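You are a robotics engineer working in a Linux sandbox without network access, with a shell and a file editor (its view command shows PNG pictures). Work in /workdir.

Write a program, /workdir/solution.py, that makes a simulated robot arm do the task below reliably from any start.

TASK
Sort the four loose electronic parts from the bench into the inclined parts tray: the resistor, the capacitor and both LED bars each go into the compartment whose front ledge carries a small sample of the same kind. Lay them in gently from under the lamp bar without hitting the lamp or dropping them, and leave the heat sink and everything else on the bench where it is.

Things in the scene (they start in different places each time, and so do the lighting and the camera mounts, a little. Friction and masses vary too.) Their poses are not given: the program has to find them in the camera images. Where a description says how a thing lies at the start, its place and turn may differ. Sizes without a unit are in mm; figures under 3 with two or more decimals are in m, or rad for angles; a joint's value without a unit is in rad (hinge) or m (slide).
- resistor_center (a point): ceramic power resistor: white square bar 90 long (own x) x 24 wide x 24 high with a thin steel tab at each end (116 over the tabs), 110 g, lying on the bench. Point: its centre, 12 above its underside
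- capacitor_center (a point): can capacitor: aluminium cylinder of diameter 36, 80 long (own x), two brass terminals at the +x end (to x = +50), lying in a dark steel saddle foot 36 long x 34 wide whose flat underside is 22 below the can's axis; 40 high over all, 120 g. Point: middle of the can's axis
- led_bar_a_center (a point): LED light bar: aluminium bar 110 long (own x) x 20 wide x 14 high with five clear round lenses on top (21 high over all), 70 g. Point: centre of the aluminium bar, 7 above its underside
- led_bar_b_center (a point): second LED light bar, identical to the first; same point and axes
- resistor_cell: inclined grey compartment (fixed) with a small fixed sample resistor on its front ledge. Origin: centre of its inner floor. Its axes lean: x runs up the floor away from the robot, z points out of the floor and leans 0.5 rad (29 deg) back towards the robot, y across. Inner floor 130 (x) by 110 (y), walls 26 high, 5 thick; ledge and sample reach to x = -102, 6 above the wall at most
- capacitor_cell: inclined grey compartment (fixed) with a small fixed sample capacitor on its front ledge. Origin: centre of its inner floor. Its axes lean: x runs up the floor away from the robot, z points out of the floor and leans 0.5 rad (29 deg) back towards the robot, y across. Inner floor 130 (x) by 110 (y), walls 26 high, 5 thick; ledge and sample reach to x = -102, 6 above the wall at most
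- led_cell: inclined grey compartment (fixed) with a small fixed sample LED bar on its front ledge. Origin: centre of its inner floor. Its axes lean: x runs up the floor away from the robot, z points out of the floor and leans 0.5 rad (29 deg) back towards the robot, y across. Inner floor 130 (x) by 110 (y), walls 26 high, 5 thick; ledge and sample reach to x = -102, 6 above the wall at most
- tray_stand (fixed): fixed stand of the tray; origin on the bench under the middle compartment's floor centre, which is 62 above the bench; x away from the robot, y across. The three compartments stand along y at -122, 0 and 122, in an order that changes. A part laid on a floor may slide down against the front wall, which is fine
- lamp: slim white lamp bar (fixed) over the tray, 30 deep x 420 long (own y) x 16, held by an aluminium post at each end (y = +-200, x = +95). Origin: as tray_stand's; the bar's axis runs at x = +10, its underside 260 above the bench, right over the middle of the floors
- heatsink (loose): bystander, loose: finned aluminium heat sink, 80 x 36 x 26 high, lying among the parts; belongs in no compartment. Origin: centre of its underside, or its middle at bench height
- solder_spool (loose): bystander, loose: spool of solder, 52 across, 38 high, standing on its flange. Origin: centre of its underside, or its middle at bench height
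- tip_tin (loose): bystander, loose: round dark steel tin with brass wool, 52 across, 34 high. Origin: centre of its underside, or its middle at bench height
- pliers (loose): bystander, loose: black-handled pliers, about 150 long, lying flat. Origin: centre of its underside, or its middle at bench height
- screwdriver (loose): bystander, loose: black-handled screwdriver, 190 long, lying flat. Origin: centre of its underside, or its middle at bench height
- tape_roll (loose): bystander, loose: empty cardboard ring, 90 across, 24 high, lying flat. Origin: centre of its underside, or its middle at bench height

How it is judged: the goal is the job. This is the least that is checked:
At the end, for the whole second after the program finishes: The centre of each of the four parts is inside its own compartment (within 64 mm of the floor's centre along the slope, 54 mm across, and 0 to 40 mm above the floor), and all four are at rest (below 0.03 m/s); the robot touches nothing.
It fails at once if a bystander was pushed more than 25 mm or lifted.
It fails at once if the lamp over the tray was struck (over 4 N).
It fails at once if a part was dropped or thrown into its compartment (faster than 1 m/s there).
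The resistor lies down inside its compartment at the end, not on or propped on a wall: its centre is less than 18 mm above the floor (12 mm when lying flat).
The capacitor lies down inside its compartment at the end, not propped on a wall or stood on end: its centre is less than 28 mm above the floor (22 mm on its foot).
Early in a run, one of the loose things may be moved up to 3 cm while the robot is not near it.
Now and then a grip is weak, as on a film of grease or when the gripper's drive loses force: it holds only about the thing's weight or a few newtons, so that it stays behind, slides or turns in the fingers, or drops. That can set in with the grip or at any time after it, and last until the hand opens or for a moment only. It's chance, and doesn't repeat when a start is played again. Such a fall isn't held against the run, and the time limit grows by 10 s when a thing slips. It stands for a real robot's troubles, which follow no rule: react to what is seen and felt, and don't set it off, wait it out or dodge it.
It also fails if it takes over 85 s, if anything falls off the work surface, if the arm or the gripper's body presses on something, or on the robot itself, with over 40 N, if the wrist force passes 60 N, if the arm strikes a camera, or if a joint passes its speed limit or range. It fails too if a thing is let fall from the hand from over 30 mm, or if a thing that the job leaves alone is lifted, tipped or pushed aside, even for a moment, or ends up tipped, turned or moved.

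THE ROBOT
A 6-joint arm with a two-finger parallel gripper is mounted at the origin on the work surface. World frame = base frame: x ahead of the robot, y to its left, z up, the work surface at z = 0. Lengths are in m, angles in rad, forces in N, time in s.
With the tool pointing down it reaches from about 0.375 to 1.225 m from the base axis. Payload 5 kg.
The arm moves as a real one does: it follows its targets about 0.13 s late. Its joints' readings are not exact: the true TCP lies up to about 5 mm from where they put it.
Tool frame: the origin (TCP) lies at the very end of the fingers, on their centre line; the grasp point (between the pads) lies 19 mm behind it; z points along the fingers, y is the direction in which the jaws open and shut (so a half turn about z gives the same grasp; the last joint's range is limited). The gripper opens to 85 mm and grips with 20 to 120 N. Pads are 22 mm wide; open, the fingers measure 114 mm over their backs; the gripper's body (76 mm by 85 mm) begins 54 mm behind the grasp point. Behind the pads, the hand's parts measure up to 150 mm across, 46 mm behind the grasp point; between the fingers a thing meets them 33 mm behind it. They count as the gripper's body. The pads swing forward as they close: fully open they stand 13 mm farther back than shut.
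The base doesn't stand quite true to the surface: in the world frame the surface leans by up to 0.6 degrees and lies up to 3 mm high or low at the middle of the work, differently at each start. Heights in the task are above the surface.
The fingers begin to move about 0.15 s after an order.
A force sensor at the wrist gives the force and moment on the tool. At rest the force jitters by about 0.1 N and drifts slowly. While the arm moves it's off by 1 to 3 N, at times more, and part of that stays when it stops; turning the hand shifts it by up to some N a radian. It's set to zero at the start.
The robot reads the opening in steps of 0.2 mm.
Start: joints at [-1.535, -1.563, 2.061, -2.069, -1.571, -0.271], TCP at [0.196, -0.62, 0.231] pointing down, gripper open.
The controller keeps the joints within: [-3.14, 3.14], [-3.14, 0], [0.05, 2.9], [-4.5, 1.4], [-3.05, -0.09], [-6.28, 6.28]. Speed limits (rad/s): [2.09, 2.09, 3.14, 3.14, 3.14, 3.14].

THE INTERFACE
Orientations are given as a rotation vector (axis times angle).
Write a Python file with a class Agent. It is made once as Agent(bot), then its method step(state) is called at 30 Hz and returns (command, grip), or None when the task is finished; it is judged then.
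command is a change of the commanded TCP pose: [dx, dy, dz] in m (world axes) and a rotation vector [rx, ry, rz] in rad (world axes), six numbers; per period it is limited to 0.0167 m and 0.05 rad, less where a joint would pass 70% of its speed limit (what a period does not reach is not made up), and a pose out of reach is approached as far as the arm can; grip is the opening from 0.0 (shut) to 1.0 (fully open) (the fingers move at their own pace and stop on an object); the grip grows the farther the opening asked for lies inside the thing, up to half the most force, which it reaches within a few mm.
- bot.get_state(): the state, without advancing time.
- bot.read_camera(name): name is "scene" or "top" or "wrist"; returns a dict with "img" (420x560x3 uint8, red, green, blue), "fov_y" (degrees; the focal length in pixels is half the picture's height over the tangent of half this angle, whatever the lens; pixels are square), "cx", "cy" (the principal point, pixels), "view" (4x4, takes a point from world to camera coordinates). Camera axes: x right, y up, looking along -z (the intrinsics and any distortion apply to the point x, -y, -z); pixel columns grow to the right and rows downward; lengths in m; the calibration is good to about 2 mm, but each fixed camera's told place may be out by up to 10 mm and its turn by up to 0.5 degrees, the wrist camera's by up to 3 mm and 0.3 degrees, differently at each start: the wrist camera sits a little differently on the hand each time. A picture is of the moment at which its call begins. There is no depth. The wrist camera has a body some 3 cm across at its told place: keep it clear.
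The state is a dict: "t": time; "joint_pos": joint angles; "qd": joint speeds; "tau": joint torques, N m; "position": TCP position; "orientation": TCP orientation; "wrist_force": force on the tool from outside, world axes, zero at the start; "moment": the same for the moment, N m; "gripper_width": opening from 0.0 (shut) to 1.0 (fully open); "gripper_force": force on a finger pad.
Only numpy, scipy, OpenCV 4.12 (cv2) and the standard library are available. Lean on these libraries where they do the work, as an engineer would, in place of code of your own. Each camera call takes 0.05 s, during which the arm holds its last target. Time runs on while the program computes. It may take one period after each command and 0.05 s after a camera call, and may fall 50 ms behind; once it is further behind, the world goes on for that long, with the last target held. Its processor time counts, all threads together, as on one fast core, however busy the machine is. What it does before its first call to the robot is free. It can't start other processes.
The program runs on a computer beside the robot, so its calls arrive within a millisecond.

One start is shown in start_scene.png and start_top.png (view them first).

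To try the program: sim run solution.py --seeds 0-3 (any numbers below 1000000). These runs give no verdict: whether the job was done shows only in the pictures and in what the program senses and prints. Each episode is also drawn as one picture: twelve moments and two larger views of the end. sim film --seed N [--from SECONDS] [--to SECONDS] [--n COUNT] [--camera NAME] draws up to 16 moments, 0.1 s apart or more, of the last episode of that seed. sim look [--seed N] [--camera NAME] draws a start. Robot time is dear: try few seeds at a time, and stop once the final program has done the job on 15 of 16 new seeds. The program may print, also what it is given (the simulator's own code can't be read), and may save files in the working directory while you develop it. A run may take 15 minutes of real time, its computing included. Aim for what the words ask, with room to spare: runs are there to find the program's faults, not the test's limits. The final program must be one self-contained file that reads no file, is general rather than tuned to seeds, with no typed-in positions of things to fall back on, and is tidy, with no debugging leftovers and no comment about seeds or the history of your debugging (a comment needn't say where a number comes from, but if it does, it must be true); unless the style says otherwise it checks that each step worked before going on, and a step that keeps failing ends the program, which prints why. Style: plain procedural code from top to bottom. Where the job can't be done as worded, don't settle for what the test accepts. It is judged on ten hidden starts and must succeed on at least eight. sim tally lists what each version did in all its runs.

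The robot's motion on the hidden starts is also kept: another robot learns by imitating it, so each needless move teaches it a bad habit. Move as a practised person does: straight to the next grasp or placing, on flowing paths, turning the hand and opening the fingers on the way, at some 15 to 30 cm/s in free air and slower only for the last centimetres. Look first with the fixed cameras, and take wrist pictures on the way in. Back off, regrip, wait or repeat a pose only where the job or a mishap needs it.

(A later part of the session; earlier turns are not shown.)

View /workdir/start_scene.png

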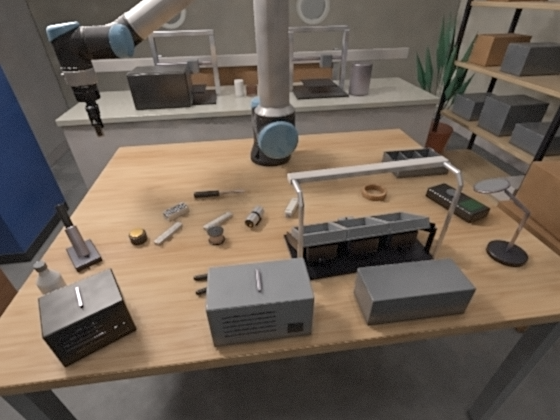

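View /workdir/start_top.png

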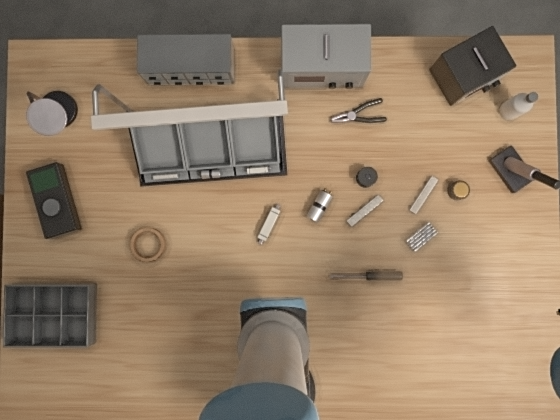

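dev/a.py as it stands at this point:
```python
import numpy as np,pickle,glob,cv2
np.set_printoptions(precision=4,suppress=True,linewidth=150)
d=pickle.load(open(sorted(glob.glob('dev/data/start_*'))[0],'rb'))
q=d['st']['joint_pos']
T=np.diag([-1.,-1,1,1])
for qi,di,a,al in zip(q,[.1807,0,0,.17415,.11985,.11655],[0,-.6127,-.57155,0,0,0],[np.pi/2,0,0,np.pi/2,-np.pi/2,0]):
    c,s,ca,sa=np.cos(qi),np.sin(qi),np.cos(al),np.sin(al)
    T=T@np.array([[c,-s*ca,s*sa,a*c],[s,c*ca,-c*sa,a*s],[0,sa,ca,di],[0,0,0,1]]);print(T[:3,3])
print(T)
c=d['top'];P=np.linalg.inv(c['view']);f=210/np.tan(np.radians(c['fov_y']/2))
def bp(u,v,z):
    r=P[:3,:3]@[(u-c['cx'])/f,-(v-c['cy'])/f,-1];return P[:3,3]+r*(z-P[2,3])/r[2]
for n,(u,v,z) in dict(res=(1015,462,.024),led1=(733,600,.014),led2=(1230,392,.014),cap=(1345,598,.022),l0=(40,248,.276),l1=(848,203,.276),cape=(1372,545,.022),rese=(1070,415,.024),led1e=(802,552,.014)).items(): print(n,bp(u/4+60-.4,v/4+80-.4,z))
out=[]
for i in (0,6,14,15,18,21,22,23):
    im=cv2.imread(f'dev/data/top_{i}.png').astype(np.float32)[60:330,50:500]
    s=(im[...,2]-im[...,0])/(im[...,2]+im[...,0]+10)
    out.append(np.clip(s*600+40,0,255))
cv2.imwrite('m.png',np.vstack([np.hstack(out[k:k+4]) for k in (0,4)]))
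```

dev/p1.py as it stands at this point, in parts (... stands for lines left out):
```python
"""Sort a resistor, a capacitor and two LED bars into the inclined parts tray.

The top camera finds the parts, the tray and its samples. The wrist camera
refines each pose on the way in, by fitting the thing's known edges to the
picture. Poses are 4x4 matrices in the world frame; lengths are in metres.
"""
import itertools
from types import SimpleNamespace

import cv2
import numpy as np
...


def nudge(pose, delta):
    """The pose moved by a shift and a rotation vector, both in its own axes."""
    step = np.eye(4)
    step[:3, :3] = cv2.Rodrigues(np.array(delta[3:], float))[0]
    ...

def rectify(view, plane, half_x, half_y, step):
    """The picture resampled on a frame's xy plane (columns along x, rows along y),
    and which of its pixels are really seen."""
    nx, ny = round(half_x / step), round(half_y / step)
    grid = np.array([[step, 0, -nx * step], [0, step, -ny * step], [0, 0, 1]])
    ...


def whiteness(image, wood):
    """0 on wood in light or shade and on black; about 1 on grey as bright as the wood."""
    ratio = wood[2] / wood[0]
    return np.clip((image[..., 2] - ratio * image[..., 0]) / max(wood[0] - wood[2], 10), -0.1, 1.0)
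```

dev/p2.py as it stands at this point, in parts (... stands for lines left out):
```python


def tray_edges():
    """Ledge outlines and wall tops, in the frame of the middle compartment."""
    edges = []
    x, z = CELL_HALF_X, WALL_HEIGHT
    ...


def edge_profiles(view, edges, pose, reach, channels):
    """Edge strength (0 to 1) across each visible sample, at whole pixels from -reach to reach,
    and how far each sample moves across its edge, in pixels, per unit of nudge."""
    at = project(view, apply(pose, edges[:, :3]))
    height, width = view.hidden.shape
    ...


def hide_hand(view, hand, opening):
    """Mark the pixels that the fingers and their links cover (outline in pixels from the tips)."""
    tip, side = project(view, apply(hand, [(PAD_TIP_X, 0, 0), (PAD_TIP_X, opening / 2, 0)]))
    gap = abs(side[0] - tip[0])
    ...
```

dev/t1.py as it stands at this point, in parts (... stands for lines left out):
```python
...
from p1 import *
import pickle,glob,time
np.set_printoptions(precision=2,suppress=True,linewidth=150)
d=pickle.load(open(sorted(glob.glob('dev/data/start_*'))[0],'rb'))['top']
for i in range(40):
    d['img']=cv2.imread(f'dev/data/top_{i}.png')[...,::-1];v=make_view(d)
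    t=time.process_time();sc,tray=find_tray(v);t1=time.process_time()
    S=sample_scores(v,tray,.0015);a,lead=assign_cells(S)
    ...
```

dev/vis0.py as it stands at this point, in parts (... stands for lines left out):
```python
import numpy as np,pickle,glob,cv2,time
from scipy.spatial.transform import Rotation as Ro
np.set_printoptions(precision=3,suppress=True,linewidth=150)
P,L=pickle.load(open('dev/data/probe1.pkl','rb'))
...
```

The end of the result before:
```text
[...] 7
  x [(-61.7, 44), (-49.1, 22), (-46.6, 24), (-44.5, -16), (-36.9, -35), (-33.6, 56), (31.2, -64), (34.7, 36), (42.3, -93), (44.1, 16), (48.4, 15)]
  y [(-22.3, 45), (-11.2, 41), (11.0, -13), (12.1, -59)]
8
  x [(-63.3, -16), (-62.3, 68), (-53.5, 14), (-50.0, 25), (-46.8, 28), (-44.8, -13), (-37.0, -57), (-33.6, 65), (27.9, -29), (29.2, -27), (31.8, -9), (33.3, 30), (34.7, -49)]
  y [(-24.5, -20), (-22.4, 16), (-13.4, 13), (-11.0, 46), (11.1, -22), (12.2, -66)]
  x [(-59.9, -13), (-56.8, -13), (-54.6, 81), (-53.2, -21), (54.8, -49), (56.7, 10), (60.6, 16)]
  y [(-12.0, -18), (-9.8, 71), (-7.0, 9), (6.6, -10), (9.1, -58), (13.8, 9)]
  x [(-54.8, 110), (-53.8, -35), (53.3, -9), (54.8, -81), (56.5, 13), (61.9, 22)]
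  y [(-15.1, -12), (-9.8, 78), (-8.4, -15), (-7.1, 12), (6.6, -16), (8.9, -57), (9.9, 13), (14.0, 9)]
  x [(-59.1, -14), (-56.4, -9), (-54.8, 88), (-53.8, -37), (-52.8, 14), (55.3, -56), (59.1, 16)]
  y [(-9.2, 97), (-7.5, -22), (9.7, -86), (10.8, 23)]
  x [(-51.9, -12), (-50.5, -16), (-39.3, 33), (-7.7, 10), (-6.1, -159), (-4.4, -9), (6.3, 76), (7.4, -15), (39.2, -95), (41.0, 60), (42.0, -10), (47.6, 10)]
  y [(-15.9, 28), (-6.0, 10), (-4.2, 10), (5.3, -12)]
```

```bash
cd /workdir; cat > solution.py <<'E'
"""Sort a resistor, a capacitor and two LED bars into the inclined parts tray.

The top camera finds the parts, the tray and its samples. The wrist camera refines each pose on
the way in, by fitting the thing's known edges to the picture. The hand carries the camera on the
robot's side and leans with the tray's floor, which takes it in under the lamp.

Poses are 4x4 matrices in the world frame; lengths are in metres. The steps of the job are
generators that yield one command per control period.
"""
import itertools
from types import SimpleNamespace

import cv2
import numpy as np
from scipy.spatial.transform import Rotation

cv2.setNumThreads(1)

# Parts. A part's frame lies at the middle of its underside, x along its length.
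KINDS = ("resistor", "capacitor", "led")
WANTED = ("resistor", "capacitor", "led", "led")
BODY = {"resistor": (0.090, 0.024, 0.024), "capacitor": (0.080, 0.036, 0.040), "led": (0.110, 0.020, 0.014)}
BOX = {"resistor": (0.116, 0.024, 0.024), "capacitor": (0.100, 0.036, 0.040), "led": (0.110, 0.020, 0.021)}
CAN_RADIUS, CAN_AXIS, CAN_BAND = 0.018, 0.022, 0.0062
RESISTOR_BAND, BEVEL = (0.0324, 0.0356), 0.0005
TIP_HEIGHT = {"resistor": 0.007, "capacitor": 0.010, "led": 0.0045}    # fingertips over the underside
PLACE_X = {"resistor": 0.0, "capacitor": -0.007, "led": -0.002}        # along the compartment's slope
LED_Y, RELEASE_GAP = 0.021, 0.0025

# Tray and lamp.
SLOPE, FLOOR_HEIGHT, CELL_Y = 0.5, 0.062, (-0.122, 0.0, 0.122)
CELL_HALF_X, CELL_HALF_Y, WALL_HEIGHT, WALL = 0.065, 0.055, 0.026, 0.005
LEDGE_X, LEDGE_HALF_Y, LEDGE_Z = -0.1025, 0.0585, 0.006
SAMPLE_X, SAMPLE_SCALE = -0.087, 0.6
LAMP_X, LAMP_TOP, LAMP_SIZE, POST = 0.010, 0.276, (0.030, 0.420, 0.016), (0.095, 0.200)
LANE_X, LANE_Y = -0.135, 0.265      # the hand travels round the tray outside these (stand's axes)

# Robot.
MAX_OPENING, PAD_TIP_X, PAD_TIP_Z = 0.085, 0.0093, -0.013
WRIST_BACK, WRIST_LINK, ARM_OFFSET = 0.289, 0.120, 0.174
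PERIOD, BLEND_TICKS = 1 / 30, 12
FAST, MEDIUM, SLOW, TURN_RATE = 0.28, 0.18, 0.07, 1.25
HOVER, GATE, CARRY = 0.095, 0.050, 0.080
BUMP_FORCE, ATTEMPTS = 8.0, 5

# Colour weights on log(red, green, blue) in which edges are sought.
BRIGHTNESS = [(0.3, 0.6, 0.1)]
GREYNESS = [(0, 0, 1), (-2, 0, 2)]


class Mishap(Exception):
    """A step did not work; it may be tried again."""


class Failure(Exception):
    """The job can't go on."""


# ---------------------------------------------------------------- geometry

def frame(xyz=(0, 0, 0), yaw=0.0, pitch=0.0, roll=0.0):
    pose = np.eye(4)
    pose[:3, :3] = Rotation.from_euler("ZYX", [yaw, pitch, roll]).as_matrix()
    pose[:3, 3] = xyz
    return pose


def nudge(pose, delta):
    """The pose moved by a shift and a rotation vector, both in its own axes."""
    step = np.eye(4)
    step[:3, :3] = Rotation.from_rotvec(delta[3:]).as_matrix()
    step[:3, 3] = delta[:3]
    return pose @ step


def offset(pose, other):
    """The nudge that takes pose to other."""
    step = np.linalg.inv(pose) @ other
    return np.r_[step[:3, 3], Rotation.from_matrix(step[:3, :3]).as_rotvec()]


def apply(pose, points):
    return np.asarray(points) @ pose[:3, :3].T + pose[:3, 3]


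def local(pose, points):
    return (np.asarray(points) - pose[:3, 3]) @ pose[:3, :3]


def distance(pose, other):
    return np.linalg.norm(pose[:3, 3] - other[:3, 3])


def cell_frame(tray, y=0.0):
    return tray @ frame((0, y, FLOOR_HEIGHT), pitch=-SLOPE)


def facing_away(pose, tray):
    """The same part's pose with its x axis away from the robot, so that the camera ends up on the
    robot's side. A bar lying right across is taken from the side nearer the start's heading."""
    return pose if pose[:3, 0] @ tray[:3, :3] @ (1, -0.5, 0) >= 0 else pose @ frame(yaw=np.pi)


def corners(kind, margin=0.0):
    x, y, z = np.array(BOX[kind]) / (2, 2, 1) + margin
    return np.array(list(itertools.product((-x, x), (-y, y), (-margin, z))))


def box_distance(points, boxes):
    """Each point's signed distance from the nearest box; a box is its (low, high) corners."""
    low, high = np.moveaxis(np.array(boxes), 1, 0)
    outside = np.maximum(low - points[:, None], points[:, None] - high)
    return (np.linalg.norm(np.maximum(outside, 0), axis=2) + np.minimum(outside.max(2), 0)).min(1)


def lamp_boxes():
    depth, length, height = LAMP_SIZE
    boxes = [((LAMP_X - depth / 2, -length / 2, LAMP_TOP - height), (LAMP_X + depth / 2, length / 2, LAMP_TOP))]
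    for y in (-POST[1], POST[1]):
        far = (POST[0] + 0.008, y + 0.008, LAMP_TOP)
        boxes += [((POST[0] - 0.008, y - 0.008, 0), far), ((LAMP_X, y - 0.008, LAMP_TOP - height), far)]
    return boxes


def tray_boxes():
    """Floors, ledges, samples and walls, in the frame of the middle compartment."""
    x, y, z = CELL_HALF_X, CELL_HALF_Y, WALL_HEIGHT
    boxes = [((LEDGE_X, -0.19, -0.06), (x + WALL, 0.19, 0.0)), ((LEDGE_X, -0.19, 0), (-x, 0.19, LEDGE_Z))]
    for c in CELL_Y:
        boxes.append(((SAMPLE_X - 0.011, c - 0.035, 0), (SAMPLE_X + 0.011, c + 0.035, z)))
        for wall_x, wall_y in ((-x - WALL, c - y - WALL), (x, c + y)):
            boxes += [((wall_x, c - y, 0), (wall_x + WALL, c + y, z)),
                      ((-x - WALL, wall_y, 0), (x + WALL, wall_y + WALL, z))]
    return boxes


def clearance(hand, tray):
    """The least gap between the hand, camera and wrist (as spheres) and the lamp and tray."""
    spheres = [(0, 0, -back, 0.052 if back < 0.17 else 0.047) for back in np.arange(0.10, 0.33, 0.025)]
    spheres += [(0.073, 0, -0.141, 0.024), (0, -0.052, -0.07, 0.02), (0, 0.052, -0.07, 0.02)]
    spheres = np.array(spheres)
    wrist = apply(hand, (0, 0, -WRIST_BACK))
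    base_turn = np.arctan2(wrist[1], wrist[0]) - np.arcsin(min(ARM_OFFSET / np.hypot(*wrist[:2]), 1))
    link = np.cross(hand[:3, 2], (np.sin(base_turn), -np.cos(base_turn), 0))
    link = wrist + np.outer(np.linspace(0.2, 1.2, 6) * WRIST_LINK, link / np.linalg.norm(link))
    centres = np.vstack([apply(hand, spheres[:, :3]), link])
    gaps = np.minimum(box_distance(local(tray, centres), lamp_boxes()),
                      box_distance(local(cell_frame(tray), centres), tray_boxes()))
    return (gaps - np.r_[spheres[:, 3], [0.048] * len(link)]).min()


# ---------------------------------------------------------------- pictures

def make_view(shot, correction=(0, 0, 0)):
    """A picture with its projection matrix P, the camera's place and the bench's colour."""
    image = shot["img"].astype(np.float32)
    f = image.shape[0] / 2 / np.tan(np.radians(shot["fov_y"]) / 2)
    K = np.array([[f, 0, shot["cx"]], [0, f, shot["cy"]], [0, 0, 1]])
    to_camera = np.diag([1, -1, -1, 1]) @ shot["view"] @ frame(correction)
    pixels = image[::6, ::6].reshape(-1, 3)
    warm = pixels[(pixels[:, 0] > 1.2 * pixels[:, 2]) & (pixels[:, 0] > 70)]
    return SimpleNamespace(image=image, P=K @ to_camera[:3], eye=np.linalg.inv(to_camera)[:3, 3],
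                           wood=np.median(warm if len(warm) else pixels, axis=0),
                           hidden=np.zeros(image.shape[:2], np.uint8))


def project(view, points):
    h = np.asarray(points) @ view.P[:, :3].T + view.P[:, 3]
    return h[..., :2] / np.maximum(h[..., 2:], 1e-3)


def hide_hand(view, hand, opening):
    """Mark the pixels that the fingers and their links cover (outline in pixels from the tips)."""
    tip, side = project(view, apply(hand, [(PAD_TIP_X, 0, 0), (PAD_TIP_X, opening / 2, 0)]))
    gap = abs(side[0] - tip[0])
    outline = np.array([(gap - 2, -4), (gap + 24, -4), (gap + 50, 10), (gap + 64, 33), (gap + 108, 39),
                        (300, 130), (300, 200), (0, 200), (0, 99), (min(gap, 55) - 4, 99), (gap - 3, 45)])
    for s in (-1, 1):
        cv2.fillPoly(view.hidden, [(tip + outline * (s, 1)).astype(np.int32)], 1)


def hide_part(view, kind, pose):
    outline = project(view, apply(pose, corners(kind, 0.002)))
    cv2.fillConvexPoly(view.hidden, cv2.convexHull(outline.clip(-2000, 2000).astype(np.int32)), 1)


def rectify(view, plane, half_x, half_y, step):
    """The picture resampled on a frame's xy plane (columns along x, rows along y), and which of
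    its pixels are really seen."""
    nx, ny = round(half_x / step), round(half_y / step)
    grid = np.array([[step, 0, -nx * step], [0, step, -ny * step], [0, 0, 1]])
    H = (view.P @ plane)[:, [0, 1, 3]] @ grid
    size, flags = (2 * nx + 1, 2 * ny + 1), cv2.INTER_LINEAR | cv2.WARP_INVERSE_MAP
    return (cv2.warpPerspective(view.image, H, size, flags=flags),
            cv2.warpPerspective(view.hidden, H, size, flags=flags, borderValue=1) == 0)


def whiteness(image, wood):
    """0 on wood in light or shade and on black; about 1 on grey as bright as the wood."""
    excess_blue = image[..., 2] - wood[2] / wood[0] * image[..., 0]
    return np.clip(excess_blue / max(wood[0] - wood[2], 10), -0.1, 1.0)


def lightness(image, wood):
    """Sets the parts off from the tray, which is a darker and bluer grey."""
    return (1.6 * image[..., 0] - 0.6 * image[..., 2]) / 130


def template(kind, step, scale=1.0, margin=0.008):
    """The bright pattern of a part seen from above, columns along its length."""
    length, width, _ = np.array(BODY[kind]) * scale
    extent = max(length, BOX[kind][0] * scale) / 2
    nx, ny = round((extent + margin) / step), round((width / 2 + margin) / step)
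    y, x = np.abs(np.mgrid[-ny:ny + 1, -nx:nx + 1] * step)

    def within(coordinate, limit):
        return np.clip((limit - coordinate) / step + 0.5, 0, 1)

    pattern = within(x, length / 2) * within(y, width / 2)
    if kind == "resistor":
        pattern = np.maximum(pattern, 0.5 * within(x, extent) * within(y, 0.005 * scale))
    if kind == "capacitor":
        pattern *= (1 - within(x, CAN_BAND * scale)) * np.clip(1.1 - (2 * y / width) ** 2, 0, 1)
    return pattern.astype(np.float32)


def search(view, plane, pattern, reach, angles, step, feature, faint=0.12):
    """Best correlation of a pattern on a frame's xy plane within reach of its origin, and its
    pose. Contrast below `faint` scores low."""
    ny, nx = np.array(pattern.shape) // 2
    pattern = pattern - pattern.mean()
    pattern /= np.linalg.norm(pattern) * np.sqrt(pattern.size)
    best = (-1.0, plane)
    for angle in angles:
        turned = plane @ frame(yaw=angle)
        values = feature(rectify(view, turned, reach + nx * step, reach + ny * step, step)[0], view.wood)
        mean, square = (cv2.blur(v, pattern.shape[::-1])[ny:-ny, nx:-nx] for v in (values, values ** 2))
        scores = cv2.matchTemplate(values, pattern, cv2.TM_CCORR) / np.sqrt(square - mean ** 2 + faint ** 2)
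        _, score, _, at = cv2.minMaxLoc(scores)
        if score > best[0]:
            best = (score, turned @ frame((*(np.array(at) - len(scores) // 2) * step, 0)))
    return best


def match(view, kind, near, reach, angles, step, feature=whiteness):
    """Best score and pose of a part lying on the xy plane of `near`."""
    top = CAN_AXIS + 0.01 if kind == "capacitor" else BODY[kind][2]
    score, pose = search(view, near @ frame((0, 0, top)), template(kind, step), reach, angles, step, feature)
    return score, pose @ frame((0, 0, -top))


# ---------------------------------------------------------------- edge fitting

def line(start, end, bright=(0, 0, 0), spacing=0.004):
    """Edge samples along a line: rows of point, direction, and the way to the brighter side
    (zero if either side may be the brighter)."""
    start, end = np.array(start, float), np.array(end, float)
    length = np.linalg.norm(end - start)
    n = max(2, round(length / spacing))
    points = start + np.outer((np.arange(n) + 0.5) / n, end - start)
    return np.hstack([points, np.tile((end - start) / length, (n, 1)), np.tile(bright, (n, 1))])


def can_arc(x, bright):
    a = np.linspace(-0.9, 0.9, 11)
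    zero = np.zeros_like(a)
    return np.c_[zero + x, CAN_RADIUS * np.sin(a), CAN_AXIS + CAN_RADIUS * np.cos(a),
                 zero, np.cos(a), -np.sin(a), zero + bright, zero, zero]


def part_edges(kind, eye):
    """A part's clear edges, for a camera at `eye` in the part's frame."""
    length, width, top = BODY[kind]
    x, y = length / 2 - BEVEL, width / 2 - BEVEL
    edges = []
    for s in (-1, 1):
        if kind == "capacitor":
            to_eye = np.array([eye[1], eye[2] - CAN_AXIS])
            a = np.arctan2(*to_eye) + s * np.arccos(min(CAN_RADIUS / np.linalg.norm(to_eye), 1))
            side = (CAN_RADIUS * np.sin(a), CAN_AXIS + CAN_RADIUS * np.cos(a))
            edges += [line((-x, *side), (x, *side)), can_arc(s * x, -s), can_arc(s * CAN_BAND, s)]
            continue
        across = [(x, -s)] if kind == "led" or s * eye[0] < x else []
        if kind == "resistor":
            across += [(RESISTOR_BAND[0], -s), (RESISTOR_BAND[1], s)]
        edges.append(line((-x, s * y, top), (x, s * y, top), (0, -s, 0)))
        edges += [line((s * at, 0.002 - y, top), (s * at, y - 0.002, top), (bright, 0, 0), 0.0015)
                  for at, bright in across]
    return np.vstack(edges)


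def tray_edges():
    """Ledge outlines and wall tops, in the frame of the middle compartment."""
    x, y, z, edges = CELL_HALF_X, CELL_HALF_Y, WALL_HEIGHT, []
    for c in CELL_Y:
        edges.append(line((LEDGE_X, c - y, LEDGE_Z), (LEDGE_X, c + y, LEDGE_Z), (1, 0, 0), 0.006))
        for s in (-1, 1):
            side = c + s * LEDGE_HALF_Y
            edges += [line((LEDGE_X + 0.002, side, LEDGE_Z), (-0.078, side, LEDGE_Z), (0, -s, 0), 0.002),
                      line((-x, c + s * (y + WALL), z), (x, c + s * (y + WALL), z), (0, -s, 0), 0.008),
                      line((-x, c + s * y, z), (x, c + s * y, z), (0, s, 0), 0.008),
                      line((s * x, c - y, z), (s * x, c + y, z), (s, 0, 0), 0.008)]
    return np.vstack(edges)


def fingertip_edges():
    """The tips of the fully open pads, in the tool's frame."""
    x, y, z = PAD_TIP_X, MAX_OPENING / 2, PAD_TIP_Z
    return np.vstack([edge for s in (-1, 1) for edge in (
        line((-0.008, s * y, z), (0.006, s * y, z), (0, -s, 0), 0.001),
        line((x, s * (y + 0.0015), z), (x, s * (y + 0.005), z), (1, 0, 0), 0.0004))])


def edge_profiles(view, edges, pose, reach, channels):
    """Edge strength (0 to 1) across each visible sample, at whole pixels from -reach to reach,
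    and how many pixels each sample moves across its edge per unit of nudge. None if unseen."""
    at = project(view, apply(pose, edges[:, :3]))
    height, width = view.hidden.shape
    column, row = np.clip(np.round(at), 0, (width - 1, height - 1)).astype(int).T
    seen = (view.hidden[row, column] == 0) & (np.minimum(column, row) > 2)
    seen &= (column < width - 3) & (row < height - 3)
    if seen.mean() < 0.2:
        return None
    edges, at = edges[seen], at[seen]

    def moved(by):
        return (project(view, apply(pose, edges[:, :3] + 1e-4 * by)) - at) / 1e-4

    along = moved(edges[:, 3:6])
    along /= np.linalg.norm(along, axis=1, keepdims=True) + 1e-9
    across = np.c_[-along[:, 1], along[:, 0]]
    sign = np.sign((moved(edges[:, 6:]) * across).sum(1).round(3))[:, None, None]
    shifts = np.stack([(moved(axis) * across).sum(1) for axis in np.eye(3)], 1)
    grid = at[:, None] + np.arange(-reach - 1, reach + 2)[None, :, None] * across[:, None]
    colours = sum(cv2.remap(view.image, (grid + k * along[:, None]).astype(np.float32), None,
                            cv2.INTER_LINEAR, borderMode=cv2.BORDER_REPLICATE) for k in (-1.5, 0, 1.5)) / 3
    values = np.log(colours + 12) @ np.transpose(channels)
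    slope = values[:, 2:] - values[:, :-2]
    strength = np.linalg.norm(np.where(sign == 0, slope, np.maximum(slope * sign, 0)), axis=2)
    return strength / (strength + 0.3), np.c_[shifts, np.cross(edges[:, :3], shifts)]


def vote(view, edges, pose, spans, counts, channels):
    """The pose on a grid of nudges (half span and count for each axis) with the strongest edges."""
    reach = 50
    profiles = edge_profiles(view, edges, pose, reach, channels)
    if profiles is None:
        return pose
    strength, jacobian = profiles
    strength = cv2.GaussianBlur(strength.astype(np.float32), (7, 1), 1.3)
    axes = [np.linspace(-span, span, count) for span, count in zip(spans, counts)]
    grid = np.stack(np.meshgrid(*axes), -1).reshape(-1, 6)
    columns = jacobian.astype(np.float32) @ grid.T.astype(np.float32) + reach
    rows = np.indices(columns.shape, np.float32)[0]
    return nudge(pose, grid[cv2.remap(strength, columns, rows, cv2.INTER_LINEAR).sum(0).argmax()])


def fit_edges(view, edges, pose, prior, sigma, channels):
    """Refine a pose on the picture's edges; where they say little it stays within sigma of the
    prior. Returns the pose and the share of the visible samples that lie on an edge."""
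    for reach in (5, 3, 2):
        profiles = edge_profiles(view, edges, pose, reach + 1, channels)
        if profiles is None:
            return prior, 0.0
        strength, jacobian = profiles
        nearness = np.exp(-0.5 * (np.arange(-reach, reach + 1) / (1.2 * reach)) ** 2)
        k = (strength[:, 1:-1] * nearness).argmax(1) + 1
        a, b, c = (strength[np.arange(len(k)), k + i] for i in (-1, 0, 1))
        peak = k - reach - 1 + np.clip((c - a) / np.maximum(2 * (2 * b - a - c), 1e-6), -0.5, 0.5)
        found, pull, error = b > 0.12, offset(pose, prior) / sigma, 0.0
        for _ in range(5):
            weight = found * np.sqrt(b / (1 + (4 * error / reach) ** 2))
            system = np.vstack([jacobian * sigma * weight[:, None], np.eye(6)])
            delta = np.linalg.lstsq(system, np.r_[peak * weight, pull], rcond=None)[0] * sigma
            error = jacobian @ delta - peak
        pose = nudge(pose, delta)
    return pose, np.mean(found & (np.abs(error) < 1.0))


def fit_part(view, kind, pose, sigma, prior=None):
    edges = part_edges(kind, local(pose, view.eye))
    return fit_edges(view, edges, pose, pose if prior is None else prior, np.array(sigma), GREYNESS)


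def calibrate_wrist(shot, hand):
    """How far off the wrist camera shows things (tool axes), judged by the open fingertips."""
    view, edges = make_view(shot), fingertip_edges()
    start = vote(view, edges, hand, (0.005, 0.005, 0.004, 0, 0, 0), (11, 11, 5, 1, 1, 1), BRIGHTNESS)
    seen, support = fit_edges(view, edges, start, hand, np.repeat([0.002, 1e-5], 3), BRIGHTNESS)
    shift = offset(hand, seen)[:3]
    return shift if support > 0.7 and np.abs(shift).max() < 0.005 else np.zeros(3)


# ---------------------------------------------------------------- survey from above

def find_tray(view):
    """The tray stand's pose, from the lamp bar above it and then the tray's own edges."""
    def lamp_white(image, wood):
        return whiteness(image, wood) * np.minimum(image[..., 0] / wood[0], 1.2)

    lamp = frame((*view.eye[:2], LAMP_TOP))
    for reach, angles, step in ((0.45, np.arange(-0.8, 0.81, 0.05), 0.006),
                                (0.014, np.arange(-0.04, 0.041, 0.005), 0.002)):
        shape = [2 * round(side / 2 / step - 0.4) + 1 for side in LAMP_SIZE[1::-1]]
        pattern = np.pad(np.ones(shape, np.float32), round(0.012 / step))
        score, lamp = search(view, lamp, pattern, reach, angles, step, lamp_white)
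    if score < 0.55:
        raise Failure("the top camera does not show the tray's lamp")
    tray = lamp @ frame((-LAMP_X, 0, -LAMP_TOP))
    edges = tray_edges()
    ledges = edges[edges[:, 2] < WALL_HEIGHT / 2]
    cell = vote(view, ledges, cell_frame(tray), (0.01, 0.01, 0, 0, 0, 0), (21, 21, 1, 1, 1, 1), BRIGHTNESS)
    return tray @ frame((*local(tray, cell[:3, 3])[:2], 0))


def sample_scores(view, tray, step):
    """How much better than the others each kind (column) matches each ledge's sample (row)."""
    scores = np.zeros((3, 3))
    for i, y in enumerate(CELL_Y):
        ledge = cell_frame(tray, y) @ frame((SAMPLE_X, 0, LEDGE_Z), yaw=np.pi / 2)
        if rectify(view, ledge @ frame((0, 0, 0.012)), 0.04, 0.008, step)[1].mean() < 0.97:
            continue
        for j, kind in enumerate(KINDS):
            top = SAMPLE_SCALE * (CAN_AXIS + 0.01 if kind == "capacitor" else BODY[kind][2])
            pattern = np.pad(template(kind, step, SAMPLE_SCALE, 0.003), ((0, 0), (5, 5)))
            pattern = pattern[:, pattern.shape[1] // 2 + np.arange(-round(0.039 / step), round(0.039 / step) + 1)]
            scores[i, j] = search(view, ledge @ frame((0, 0, top)), pattern, 4 * step, [0], step, lightness, 0.03)[0]
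    return scores - scores.mean(1, keepdims=True)


def assign_cells(scores):
    """Each kind's compartment, as its y on the stand."""
    return {KINDS[j]: CELL_Y[i] for i, j in zip(*linear_sum_assignment(scores, maximize=True))}


def find_parts(view, tray):
    """Everything on the bench that looks like a part, as (score, kind, pose), the best first."""
    step, centre = 0.004, frame((*view.eye[:2], 0.02))
    image, seen = rectify(view, centre, 0.55, 0.72, step)
    white = whiteness(image, view.wood)
    solid = ((white > 0.35) | (image[..., 0] < 0.4 * view.wood[0]) | ~seen).astype(np.uint8)
    bulky = cv2.dilate(cv2.morphologyEx(solid, cv2.MORPH_OPEN, np.ones((15, 15))), np.ones((5, 5)))
    density = cv2.GaussianBlur(white * (bulky == 0), (0, 0), 3)
    found = []
    for _ in range(30):
        _, peak, _, at = cv2.minMaxLoc(density)
        if peak < 0.15:
            break
        cv2.circle(density, at, 11, 0, -1)
        spot = frame((*(np.array(at) - np.array(density.shape[::-1]) // 2) * step + centre[:2, 3], 0))
        x, y, _ = local(tray, spot[:3, 3])
        if not 0.3 < np.hypot(*spot[:2, 3]) < 1.0 or (x > -0.11 and abs(y) < 0.2):
            continue
        score, rough = match(view, "resistor", spot, 0.036, np.arange(0, np.pi, 0.26), step)
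        if score < 0.5 or any(distance(rough, pose) < 0.02 for _, _, pose in found):
            continue
        fits = [(*match(view, kind, rough, 0.015, np.arange(-0.18, 0.19, 0.06), 0.0025), kind) for kind in KINDS]
        score, pose, kind = max(fits, key=lambda fit: fit[0])
        if score > 0.68 and all(distance(pose, other) > 0.02 for _, _, other in found):
            found.append((score, kind, facing_away(pose, tray)))
    return sorted(found, key=lambda item: -item[0])


def survey(arm):
    """What the job needs to know of the bench, from the top camera."""
    view = make_view(arm.bot.read_camera("top"))
    tray = find_tray(view)
    found, parts = find_parts(view, tray), []
    for kind in WANTED:
        index = next((i for i, item in enumerate(found) if item[1] == kind), None)
        if index is None:
            raise Failure(f"the top camera does not show the {kind}")
        parts.append(SimpleNamespace(kind=kind, pose=found.pop(index)[2], state="waiting", attempts=0,
                                     fallen=False, rests_on="bench"))
    return SimpleNamespace(tray=tray, tray_from_top=tray, tray_checked=False, parts=parts,
                           samples=sample_scores(view, tray, 0.001), bench_points=[])


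# ---------------------------------------------------------------- motion
# A waypoint is (x, y, z, heading, lean about x, lean about y). A lead point runs along the route
# at the set speeds; the command is its moving average, which rounds the corners, starts and stops.

def hand_pose(waypoint):
    pose = frame(waypoint[:3], yaw=waypoint[3], roll=np.pi)
    pose[:3, :3] = Rotation.from_rotvec((*waypoint[4:], 0)).as_matrix() @ pose[:3, :3]
    return pose


def waypoint(hand):
    """The heading is kept within half a turn of the camera facing the robot."""
    lean = Rotation.align_vectors([hand[:3, 2]], [(0, 0, -1)])[0]
    x_axis = lean.inv().apply(hand[:3, 0])
    return np.r_[hand[:3, 3], np.arctan2(x_axis[1], x_axis[0]) % (2 * np.pi), lean.as_rotvec()[:2]]


def measured_hand(state):
    return nudge(frame(state["position"]), np.r_[0, 0, 0, state["orientation"]])


def make_arm(bot, state):
    start = waypoint(measured_hand(state))
    return SimpleNamespace(bot=bot, state=state, route=[], lead=start, sent=start,
                           trail=np.tile(start, (BLEND_TICKS, 1)), opening=MAX_OPENING,
                           held_width=None, camera_shift=np.zeros(3))


def finger_gap(arm):
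    return arm.state["gripper_width"] * MAX_OPENING


def tick(arm):
    """Advance the route by one period. Raises a Mishap if a held part is gone."""
    time = PERIOD
    while arm.route and time > 0:
        target, speed = arm.route[0]
        gap = target - arm.lead
        needed = max(np.linalg.norm(gap[:3]) / speed, np.linalg.norm(gap[3:]) / TURN_RATE, 1e-9)
        arm.lead = arm.lead + gap * min(1.0, time / needed)
        if needed <= time:
            arm.route.pop(0)
        time -= needed
    arm.trail = np.vstack([arm.trail[1:], arm.lead])
    step = np.average(arm.trail, axis=0, weights=np.sqrt(np.hanning(BLEND_TICKS + 2)[1:-1])) - arm.sent
    step /= max(1.0, np.linalg.norm(step[:3]) / 0.016, np.linalg.norm(step[3:]) / 0.048)
    turn = hand_pose(arm.sent + step)[:3, :3] @ hand_pose(arm.sent)[:3, :3].T
    arm.sent = arm.sent + step
    yield np.r_[step[:3], Rotation.from_matrix(turn).as_rotvec()], arm.opening / MAX_OPENING
    if arm.held_width is not None and finger_gap(arm) < arm.held_width - 0.004:
        arm.held_width = None
        raise Mishap("it slipped out of the fingers")


def route_done(arm):
    return not arm.route and np.abs(arm.sent - arm.lead).max() < 2e-4


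def follow(arm, until=lambda hand: False, guarded=False):
    """Follow the route to its end, or until the measured hand pose meets the condition. A guarded
    move stops at a touch and returns True."""
    resting_force = arm.state["wrist_force"]
    while not route_done(arm) and not until(measured_hand(arm.state)):
        yield from tick(arm)
        if guarded and np.linalg.norm(arm.state["wrist_force"] - resting_force) > BUMP_FORCE:
            hand = measured_hand(arm.state)
            arm.lead = np.r_[apply(hand, (0, 0, -0.002)), arm.sent[3:]]
            arm.route, arm.trail = [], np.tile(arm.lead, (BLEND_TICKS, 1))
            yield from tick(arm)
            return True
    return False


def wait(arm, seconds, until=lambda: False):
    for _ in range(round(seconds / PERIOD)):
        if until():
            return
        yield from tick(arm)


def backed_off(hand, by):
    return waypoint(hand @ frame((0, 0, -by)))


def travel(tray, start, end, height):
    """Legs from one waypoint to another, round the front of the tray and its lamp, with the TCP at
    least `height` above the bench in between. The hand leans only on its way in and out."""
    a, b = local(tray, [start[:3], end[:3]])
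    inside = [p[0] > LANE_X and abs(p[1]) < 0.19 for p in (a, b)]
    crossing = [p for p in np.linspace(a, b, 25) if p[0] > LANE_X + 0.01 and abs(p[1]) < LANE_Y - 0.01]
    points = []
    if crossing and np.linalg.norm((a - b)[:2]) > 0.06:
        for p, other, within in ((a, b, inside[0]), (b, a, inside[1])):
            if within:
                slant = np.clip(other[1] - p[1], -0.05, 0.05)
                points.append((LANE_X, p[1] + slant, max(height, p[2] - 0.015)))
            elif p[0] > LANE_X:
                points.append((LANE_X, np.clip(p[1], -LANE_Y, LANE_Y), height))
    places = np.array([start[:3], *(apply(tray, p) for p in points), end[:3]])
    run = np.cumsum(np.linalg.norm(np.diff(places, axis=0), axis=1))
    legs = []
    for i, (place, share) in enumerate(zip(places[1:-1], run / max(run[-1], 1e-6))):
        lean = 0.3 * (start[4:] * (i == 0 and a[0] > LANE_X) + end[4:] * (i == len(points) - 1 and b[0] > LANE_X))
        legs.append((np.r_[place, start[3] + share * (end[3] - start[3]), lean], FAST))
    return legs + [(end, FAST)]


def route_end(arm):
    return arm.route[-1][0] if arm.route else arm.lead


def look(arm):
    state = arm.bot.get_state()
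    hand = measured_hand(state)
    view = make_view(arm.bot.read_camera("wrist"), hand[:3, :3] @ arm.camera_shift)
    view.hand, view.opening = hand, state["gripper_width"] * MAX_OPENING
    hide_hand(view, hand, view.opening)
    return view


def off_axis(hand, target):
    return np.linalg.norm(local(target, hand[:3, 3])[:2])


def short_of(hand, target):
    return -local(target, hand[:3, 3])[2]


# ---------------------------------------------------------------- picking

def tool_on(part, along=0.0, pitch=0.0, roll=0.0):
    """The hand's pose for gripping a part, optionally leaning."""
    height = TIP_HEIGHT[part.kind] + 0.009 * abs(pitch) + 0.015 * abs(roll)
    return part.pose @ frame((along, 0, height), yaw=np.pi, pitch=pitch, roll=np.pi + roll)


def choose_lean(world, part):
    """The least lean (pitch, roll) that keeps the hand clear of lamp and tray above a part."""
    leans = sorted(itertools.product((0, 0.1, 0.2, 0.3), (0, -0.08, 0.08, -0.16, 0.16)),
                   key=lambda lean: lean[0] + 2 * abs(lean[1]))
    gaps = []
    for lean in leans:
        grasp = tool_on(part, 0, *lean)
        gaps.append(min(clearance(grasp @ frame((0, 0, -back)), world.tray) for back in (0, GATE, HOVER)))
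        if gaps[-1] > 0.018:
            return lean
    if max(gaps) < 0.004:
        raise Failure(f"the hand can't reach the {part.kind} without touching the lamp or the tray")
    return leans[np.argmax(gaps)]


def choose_grip(world, part, view):
    """Where along the part to grip, and the opening, so that the fingers come down on nothing."""
    width, step = BODY[part.kind][1], 0.001
    things = np.empty((0, 2))
    if part.rests_on == "bench":
        image, seen = rectify(view, part.pose @ frame((0, 0, 0.02)), 0.045, 0.07, step)
        solid = seen & ((whiteness(image, view.wood) > 0.5) | (image[..., 0] < 0.35 * view.wood[0]))
        solid = cv2.morphologyEx(solid.astype(np.uint8), cv2.MORPH_OPEN, np.ones((3, 3)))
        things = (np.argwhere(solid) - np.array(solid.shape) // 2)[:, ::-1] * step
        things = things[np.abs(things[:, 1]) > width / 2 + 0.009]
    options = []
    for along, slack in itertools.product((0, -0.012, 0.012, -0.024, 0.024), (0.010, 0.007, 0.004)):
        pad = width / 2 + slack
        beside = np.abs(things[np.abs(things[:, 0] - along) < 0.015, 1])
        finger = [(x, s * y, z) for x in (-0.011, 0, 0.011) for s in (-1, 1)
                  for y, z in ((pad, 0), (pad + 0.008, 0), (pad + 0.015, -0.012), (pad + 0.02, -0.03))]
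        finger = local(cell_frame(world.tray), apply(tool_on(part, along), finger))
        room = min(beside.min(initial=1) - pad - 0.016, box_distance(finger, tray_boxes()).min())
        if room > 0.003:
            return along, 2 * pad
        options.append((room, along, 2 * pad))
    room, along, opening = max(options)
    if room < 0 and part.rests_on != "bench":
        raise Failure(f"there is no room for the fingers beside the {part.kind}")
    return along, opening


def refine_part(world, part, view, reach):
    """Update a part's pose from a wrist picture. True if the picture shows it surely."""
    feature = whiteness if part.rests_on == "bench" else lightness
    score, rough = match(view, part.kind, part.pose, reach, np.linspace(-8, 8, 7) * reach, 0.002, feature)
    tilt = 0.1 if part.rests_on == "rim" else 0.003
    pose, support = fit_part(view, part.kind, rough, (0.01, 0.01, 0.006, 0.003, tilt, 0.1))
    sure = score > 0.6 and support > (0.55 if part.fallen else 0.7) and abs(offset(part.pose, pose)[2]) < 0.012
    if score > 0.5:
        for twin in world.parts:
            if twin.kind == part.kind and twin.state == "waiting" and distance(twin.pose, rough) < distance(part.pose, rough):
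                twin.pose = part.pose
        part.pose = pose if sure else rough
    return sure


def reach_for(arm, world, part):
    """Bring the open fingers down around a part, correcting by wrist pictures on the way."""
    lean = choose_lean(world, part)
    grasp = tool_on(part, 0, *lean)
    arm.route += travel(world.tray, route_end(arm), backed_off(grasp, HOVER), world.tray[2, 3] + HOVER)
    arm.route.append((backed_off(grasp, GATE + 0.01), MEDIUM))
    arm.opening = BODY[part.kind][1] + 0.020
    yield from follow(arm, lambda hand: off_axis(hand, grasp) < 0.022 and short_of(hand, grasp) < HOVER + 0.02)

    for _ in range(4):
        view = look(arm)
        sure = refine_part(world, part, view, 0.046)
        lean = choose_lean(world, part)
        if sure:
            break
        arm.route = [(backed_off(tool_on(part, 0, *lean), HOVER), MEDIUM)]
        yield from follow(arm)
    else:
        raise Mishap("the wrist camera does not show it where it was")

    along, arm.opening = choose_grip(world, part, view)
    for _ in range(3):
        grasp = tool_on(part, along, *lean)
        arm.route = [(backed_off(grasp, GATE), MEDIUM), (backed_off(grasp, 0.02), 2 * SLOW), (waypoint(grasp), SLOW)]
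        if off_axis(view.hand, grasp) > 0.035:
            arm.route[1:] = []
        yield from follow(arm, lambda hand: short_of(hand, grasp) < GATE + 0.012 and off_axis(hand, grasp) < 0.008)
        view = look(arm)
        sure = refine_part(world, part, view, 0.012)
        before, grasp = grasp, tool_on(part, along, *lean)
        if sure and off_axis(before, grasp) < 0.004:
            break
    else:
        arm.route = [(backed_off(grasp, GATE), MEDIUM)]
        raise Mishap("the wrist pictures of it disagree")

    arm.route = [(waypoint(grasp), SLOW)]
    if short_of(hand_pose(arm.lead), grasp) > 0.02:
        arm.route.insert(0, (backed_off(grasp, 0.02), 2 * SLOW))
    if (yield from follow(arm, guarded=True)):
        arm.route = [(backed_off(grasp, GATE), MEDIUM)]
        raise Mishap("a finger touched something on the way down")
    return grasp, np.linalg.inv(tool_on(part, along, lean[0])) @ part.pose


def bench_height(world, pose):
    """The bench's height under a pose, from the nearest places where it was measured."""
    points = np.array(world.bench_points or [world.tray[:3, 3]])
    return np.average(points[:, 2], weights=1 / (((points - pose[:3, 3]) ** 2).sum(1) + 0.003))


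def pick(arm, world, part):
    """Grip a part and start to lift it. Returns how it is held."""
    grasp, in_hand = yield from reach_for(arm, world, part)
    # A fallen part may lie on another face, and so reach lower than its outline suggests.
    overhang = 0.0
    if not part.fallen:
        world.bench_points.append(part.pose[:3, 3])
    elif part.rests_on == "bench":
        overhang = np.clip(part.pose[2, 3] - bench_height(world, part.pose), 0, 0.008)
    elif part.kind == "led":
        overhang = 0.007

    width, opening = BODY[part.kind][1], arm.opening
    arm.opening = width - 0.010
    yield from wait(arm, 0.25)
    yield from wait(arm, 0.45, lambda: arm.state["gripper_force"] > 20)
    if arm.state["gripper_force"] < 15 or not -0.005 < finger_gap(arm) - width < 0.009:
        arm.opening = opening
        yield from wait(arm, 0.3)
        arm.route = [(backed_off(grasp, GATE + 0.02), MEDIUM)]
        raise Mishap("the grip did not take")
    arm.held_width = finger_gap(arm)
    arm.route = [(backed_off(grasp, GATE + 0.01), MEDIUM)]
    part.state, part.fallen = "held", True
    return SimpleNamespace(kind=part.kind, gripped=in_hand, in_hand=in_hand, overhang=overhang, slipped=False)


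# ---------------------------------------------------------------- placing

def check_hold(view, hold):
    """Update where the part lies in the fingers, then hide it from the search for the tray."""
    fingers, expected = view.hidden, view.hand @ hold.in_hand
    view.hidden = np.zeros_like(fingers)
    hide_hand(view, view.hand, view.opening + 0.016)
    pose, support = fit_part(view, hold.kind, expected, (0.0015, 0.001, 0.003, 0.01, 0.04, 0.04))
    if support < 0.7:
        edges = part_edges(hold.kind, local(expected, view.eye))
        rough = vote(view, edges, expected, (0.016, 0, 0.01, 0, 0.45, 0), (17, 1, 9, 1, 13, 1), GREYNESS)
        moved, moved_support = fit_part(view, hold.kind, rough, (0.004, 0.001, 0.004, 0.01, 0.1, 0.04))
        if moved_support > support + 0.1:
            pose, support = moved, moved_support
    if support > 0.55:
        hold.in_hand = np.linalg.inv(view.hand) @ pose
        change = offset(hold.gripped, hold.in_hand)
        hold.slipped = abs(change[0]) > 0.004 or change[2] < -0.003 or abs(change[4]) > 0.1
    view.hidden = fingers
    hide_part(view, hold.kind, view.hand @ hold.in_hand)


def refine_tray(world, view):
    """Update the tray's pose and the samples from a wrist picture. True if the fit is sure."""
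    edges, prior = tray_edges(), cell_frame(world.tray)
    rough, sigma = prior, (0.002, 0.002, 0.002, 0.003, 0.003, 0.004)
    if not world.tray_checked:
        rough = vote(view, edges, prior, (0.03, 0.033, 0.007, 0, 0, 0), (21, 23, 3, 1, 1, 1), BRIGHTNESS)
        sigma = (0.02, 0.02, 0.01, 0.005, 0.005, 0.02)
    rough = vote(view, edges, rough, (0.003, 0.003, 0.005, 0, 0, 0.018), (5, 5, 5, 1, 1, 5), BRIGHTNESS)
    cell, support = fit_edges(view, edges, rough, prior, np.array(sigma), BRIGHTNESS)
    if support < 0.62:
        return False
    tray = cell @ np.linalg.inv(cell_frame(np.eye(4)))
    if not world.tray_checked:
        for part in world.parts:
            if part.state == "waiting" and not part.fallen:
                part.pose = frame((*(tray - world.tray)[:2, 3], 0)) @ part.pose
    world.tray, world.tray_checked = tray, True
    world.samples += 2 * sample_scores(view, tray, 0.001)
    return True


def place_for(world, kind):
    """Where a part is to lie. The LED bars lie side by side, the far one first."""
    cell, y = cell_frame(world.tray, assign_cells(world.samples)[kind]), 0.0
    if kind == "led":
        taken = [local(cell, p.pose[:3, 3])[1] for p in world.parts if p.kind == kind and p.state == "placed"]
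        y = -np.copysign(LED_Y + max(0, 0.016 - abs(taken[0])) / 2, taken[0]) if taken else LED_Y
    return cell @ frame((PLACE_X[kind], y, 0))


def release_pose(target, hold):
    """The hand's pose that leaves the part just above its place. A part that has swung in the
    fingers is not chased with the hand, since the floor turns it level again."""
    x, y, z, _, _, yaw = offset(hold.gripped, hold.in_hand)
    if not hold.slipped:
        x = z = 0.0
    gap = RELEASE_GAP + hold.overhang + 0.003 * hold.slipped
    return target @ frame((0, 0, gap)) @ np.linalg.inv(nudge(hold.gripped, (x, y, min(z, 0), 0, 0, yaw)))


def over_place(world, hold, height):
    """The waypoint with the part's lowest corner at a height over its place."""
    target = place_for(world, hold.kind)
    hand = release_pose(target, hold)
    lowest = local(target, apply(hand @ hold.in_hand, corners(hold.kind)))[:, 2].min() - hold.overhang
    return waypoint(frame(target[:3, 2] * (height - lowest)) @ hand)


def carry(arm, world, hold):
    """Take the held part round the lamp to just above its compartment's walls."""
    def plan(start):
        hang = apply(hold.in_hand, corners(hold.kind))[:, 2].max()
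        return travel(world.tray, start, over_place(world, hold, GATE), world.tray[2, 3] + CARRY + hang)

    lifted = route_end(arm)
    arm.route += plan(lifted)
    start = measured_hand(arm.state)
    yield from follow(arm, lambda hand: distance(hand, start) > 0.03)
    check_hold(look(arm), hold)
    if hold.slipped:
        arm.route = [(np.r_[arm.lead[:2], arm.lead[2] + 0.015, arm.lead[3:]], MEDIUM)]
        arm.route += plan(route_end(arm))

    for near in (0.10, 0.02, 0, 0, 0):
        goal = hand_pose(route_end(arm))
        yield from follow(arm, lambda hand: distance(hand, goal) < near)
        view = look(arm)
        check_hold(view, hold)
        sure = refine_tray(world, view)
        over = over_place(world, hold, GATE)
        change = np.linalg.norm(over[:3] - goal[:3, 3])
        if change > 0.08:
            arm.route = plan(arm.lead)
        else:
            arm.route = arm.route[:-1] + [(over, FAST if arm.route else MEDIUM)]
        if sure and near < 0.05 and change < 0.02:
            return
    raise Failure("the wrist camera does not show the tray clearly")


def lay_down(arm, world, hold):
    """Lower the part to the floor, open the fingers a little and start to draw them out."""
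    for _ in range(3):
        hand = release_pose(place_for(world, hold.kind), hold)
        arm.route += [(over_place(world, hold, 0.036), 2 * SLOW), (backed_off(hand, 0.012), 1.5 * SLOW),
                      (waypoint(hand), 0.6 * SLOW)]
        touched = yield from follow(arm, guarded=True)
        if not touched or short_of(measured_hand(arm.state), hand) < 0.010:
            break
        arm.route = [(over_place(world, hold, GATE), MEDIUM)]
        yield from follow(arm)
        view = look(arm)
        check_hold(view, hold)
        refine_tray(world, view)
        hold.slipped = True
        arm.route = [(over_place(world, hold, GATE), MEDIUM)]
    else:
        raise Failure(f"the {hold.kind} keeps catching on the compartment's walls")
    arm.opening, arm.held_width = arm.held_width + 0.008, None
    yield from wait(arm, 0.5, lambda: finger_gap(arm) > arm.opening - 0.004)
    arm.route = [(backed_off(hand, 0.02), 1.5 * SLOW), (backed_off(hand, GATE + 0.01), MEDIUM)]
    return hand


def lies_in_cell(world, kind, pose):
    x, y, z, _, pitch, _ = offset(cell_frame(world.tray, assign_cells(world.samples)[kind]), pose)
    return abs(x) < 0.04 and abs(y) < 0.048 and abs(z) < (0.010 if kind == "led" else 0.005) and abs(pitch) < 0.12


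def place(arm, world, part, hold):
    """Carry a part into its compartment, and see on the way out that it lies there."""
    yield from carry(arm, world, hold)
    released = yield from lay_down(arm, world, hold)
    part.pose = place_for(world, part.kind)
    yield from follow(arm, lambda hand: short_of(hand, released) > 0.012)
    view = look(arm)
    score, rough = match(view, part.kind, part.pose, 0.018, np.linspace(-0.15, 0.15, 5), 0.002, lightness)
    pose, support = fit_part(view, part.kind, rough, (0.01, 0.01, 0.004, 0.003, 0.04, 0.1))
    if support < 0.55 or not lies_in_cell(world, part.kind, pose):
        raise Mishap("it is not seen lying in its compartment")
    part.pose, part.state = pose, "placed"


# ---------------------------------------------------------------- finding a lost part

def search_around(world, part, view, spot):
    """The best sighting of a part near a spot, on the bench or anywhere on the tray, or None."""
    for other in world.parts:
        if other is not part and other.state != "lost":
            outline = project(view, apply(other.pose, corners(other.kind, -0.002)))
            cv2.fillConvexPoly(view.image, cv2.convexHull(outline.clip(-2000, 2000).astype(np.int32)), (60, 50, 40))
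    supports = [("bench", frame((*spot[:2], bench_height(world, frame(spot)))), 0.12, whiteness)]
    x, y, _ = local(world.tray, spot)
    if x > -0.22 and abs(y) < 0.28:
        supports += [("floor", cell_frame(world.tray, c), 0.045, lightness) for c in CELL_Y if abs(c - y) < 0.13]
        for height, pitch in ((0.026, 0.0), (0.016, 0.22), (0.02, -0.3)):
            rim = cell_frame(world.tray, y) @ frame((-0.02 if pitch > 0 else -0.09, 0, height), pitch=pitch)
            supports.append(("rim", rim, 0.06, lightness))
    sightings = []
    for name, support, reach, feature in supports:
        _, rough = match(view, part.kind, support, reach, np.arange(0, np.pi, 0.13), 0.003, feature)
        score, rough = match(view, part.kind, rough, 0.006, np.linspace(-0.09, 0.09, 7), 0.0015, feature)
        sigma = (0.01, 0.01, 0.01, 0.003, 0.1, 0.1) if name == "rim" else (0.01, 0.01, 0.004, 0.003, 0.003, 0.1)
        pose, share = fit_part(view, part.kind, facing_away(rough, world.tray), sigma)
        if score > 0.55 and share > 0.5:
            sightings.append((score + share - 0.15 * (name == "rim"), name, pose))
    return max(sightings, key=lambda sighting: sighting[0], default=None)


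def look_from_above(arm, world, spot):
    """Hold the wrist camera high over a spot, as near as the lamp allows, and take a picture."""
    x, y, _ = local(world.tray, spot)
    if x > LANE_X and abs(y) < LANE_Y:
        hand = cell_frame(world.tray, np.clip(y, -0.16, 0.16)) @ frame((-0.015, 0, 0.115), yaw=np.pi, roll=np.pi)
    else:
        hand = frame((*spot[:2], 0.14), yaw=arm.lead[3], roll=np.pi)
        if clearance(hand, world.tray) < 0.03:
            hand = frame(world.tray[:3, 1] * np.copysign(0.06, y)) @ hand
    arm.route += travel(world.tray, route_end(arm), waypoint(hand), 0.11)
    yield from follow(arm, lambda now: distance(now, hand) < 0.04)
    arm.opening = 0.07
    yield from follow(arm)
    return look(arm)


def find_lost(arm, world, part, aside):
    """Look for a part near where it was last; failing that, step aside for the top camera."""
    view = yield from look_from_above(arm, world, part.pose[:3, 3])
    refine_tray(world, view)
    sighting = search_around(world, part, view, part.pose[:3, 3])
    if sighting is None:
        arm.route += travel(world.tray, route_end(arm), np.r_[aside[:3], arm.lead[3], 0, 0], 0.14)
        yield from follow(arm)
        shift = frame((*(world.tray - world.tray_from_top)[:2, 3], 0))
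        for _, kind, pose in find_parts(make_view(arm.bot.read_camera("top")), world.tray_from_top):
            if kind == part.kind and all(p is part or distance(p.pose, shift @ pose) > 0.045 for p in world.parts):
                sighting = (0, "bench", shift @ pose)
                break
        else:
            part.pose = place_for(world, part.kind)
            raise Mishap("no camera shows where it is")
    _, part.rests_on, part.pose = sighting
    part.state = "waiting"
    if part.rests_on == "floor" and lies_in_cell(world, part.kind, part.pose):
        cell = cell_frame(world.tray, assign_cells(world.samples)[part.kind])
        ends = local(cell, apply(part.pose, [(-0.03, 0, 0), (0.03, 0, 0)]))[:, 1]
        twin_to_come = any(p is not part and p.kind == part.kind and p.state != "placed" for p in world.parts)
        if not twin_to_come or ends.min() > 0.010 or ends.max() < -0.010:
            part.state = "placed"


def note_mishap(arm, part):
    """Stop what was under way, with the fingers drawn clear, and note that the part must be sought."""
    if part.state == "held":
        hand = measured_hand(arm.state)
        part.pose = hand
        rise = max(0.0, GATE + 0.02 - hand[2, 3]) + 0.035 * (np.linalg.norm(arm.lead[4:]) > 0.4)
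        arm.route = [(np.r_[apply(hand, (0, 0, -rise)), arm.sent[3:]], MEDIUM)]
        arm.lead = arm.sent
        arm.trail = np.tile(arm.lead, (BLEND_TICKS, 1))
    part.state = "lost"


# ---------------------------------------------------------------- the job

def sort_parts(arm):
    start = arm.lead
    arm.camera_shift = calibrate_wrist(arm.bot.read_camera("wrist"), hand_pose(start))
    world = survey(arm)
    while any(part.state != "placed" for part in world.parts):
        here = hand_pose(route_end(arm))
        part = min((p for p in world.parts if p.state != "placed"),
                   key=lambda p: (p.attempts > 2, not p.attempts, distance(p.pose, here)))
        try:
            if part.state == "lost":
                yield from find_lost(arm, world, part, start)
            if part.state == "waiting":
                hold = yield from pick(arm, world, part)
                yield from place(arm, world, part, hold)
            print(f"{arm.state['t']:.1f} s: {part.kind} lies in its compartment")
        except Mishap as mishap:
            print(f"{arm.state['t']:.1f} s: {part.kind}: {mishap}")
            part.attempts += 1
            if part.attempts >= ATTEMPTS:
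                raise Failure(f"{part.kind}: {mishap}, after {ATTEMPTS} tries")
            note_mishap(arm, part)
    yield from follow(arm)


class Agent:
    def __init__(self, bot):
        self.arm = make_arm(bot, bot.get_state())
        self.job = sort_parts(self.arm)

    def step(self, state):
        self.arm.state = state
        try:
            return next(self.job, None)
        except Failure as failure:
            print(f"stopped: {failure}")
            return None
E
sed -i 's/^from scipy.spatial.transform import Rotation/from scipy.optimize import linear_sum_assignment\n&/' solution.py
for s in $(seq 40 99); do f=$(sim look --seed $s --camera top | cut -d' ' -f2); mv $f dev/data/top_$s.png; done
cat > dev/t1.py <<'E'
import sys;sys.path.insert(0,'.')
from solution import *
import pickle,glob,time
np.set_printoptions(precision=2,suppress=True,linewidth=170)
d=pickle.load(open(sorted(glob.glob('dev/data/start_*'))[0],'rb'))['top']
out=[];ims=[]
for i in range(100):
    d['img']=cv2.imread(f'dev/data/top_{i}.png')[...,::-1];v=make_view(d)
    t=time.process_time();tray=find_tray(v)
    S=sample_scores(v,tray,.001);a=assign_cells(S)
    r=sorted([S[p,range(3)].sum() for p in itertools.permutations(range(3))]);lead=r[-1]-r[-2]
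    F=find_parts(v,tray);t2=time.process_time()
    ks=sorted(f[1] for f in F)
    print(i,tray[:2,3],'lead %.2f t %.2f'%(lead,t2-t),' '.join('%s %.2f'%(f[1][:3],f[0]) for f in F),'' if ks==sorted(WANTED) else '<<<<')
    out.append((tray,a,F))
    im=rectify(v,cell_frame(tray)@frame((SAMPLE_X,0,.018),yaw=np.pi/2),.18,.02,.0008)[0][...,::-1].astype(np.uint8).copy()
    for k,y in a.items(): cv2.putText(im,k[0],(int(225+y/.0008)-70,20),0,.6,(0,255,0),2)
    cv2.putText(im,str(i),(0,48),0,.45,(0,255,255),1)
    ims.append(im)
cv2.imwrite('m.png',np.hstack([np.vstack(ims[k:k+25]) for k in range(0,100,25)]))
pickle.dump(out,open('dev/data/layouts.pkl','wb'))
E
python3 dev/t1.py
```

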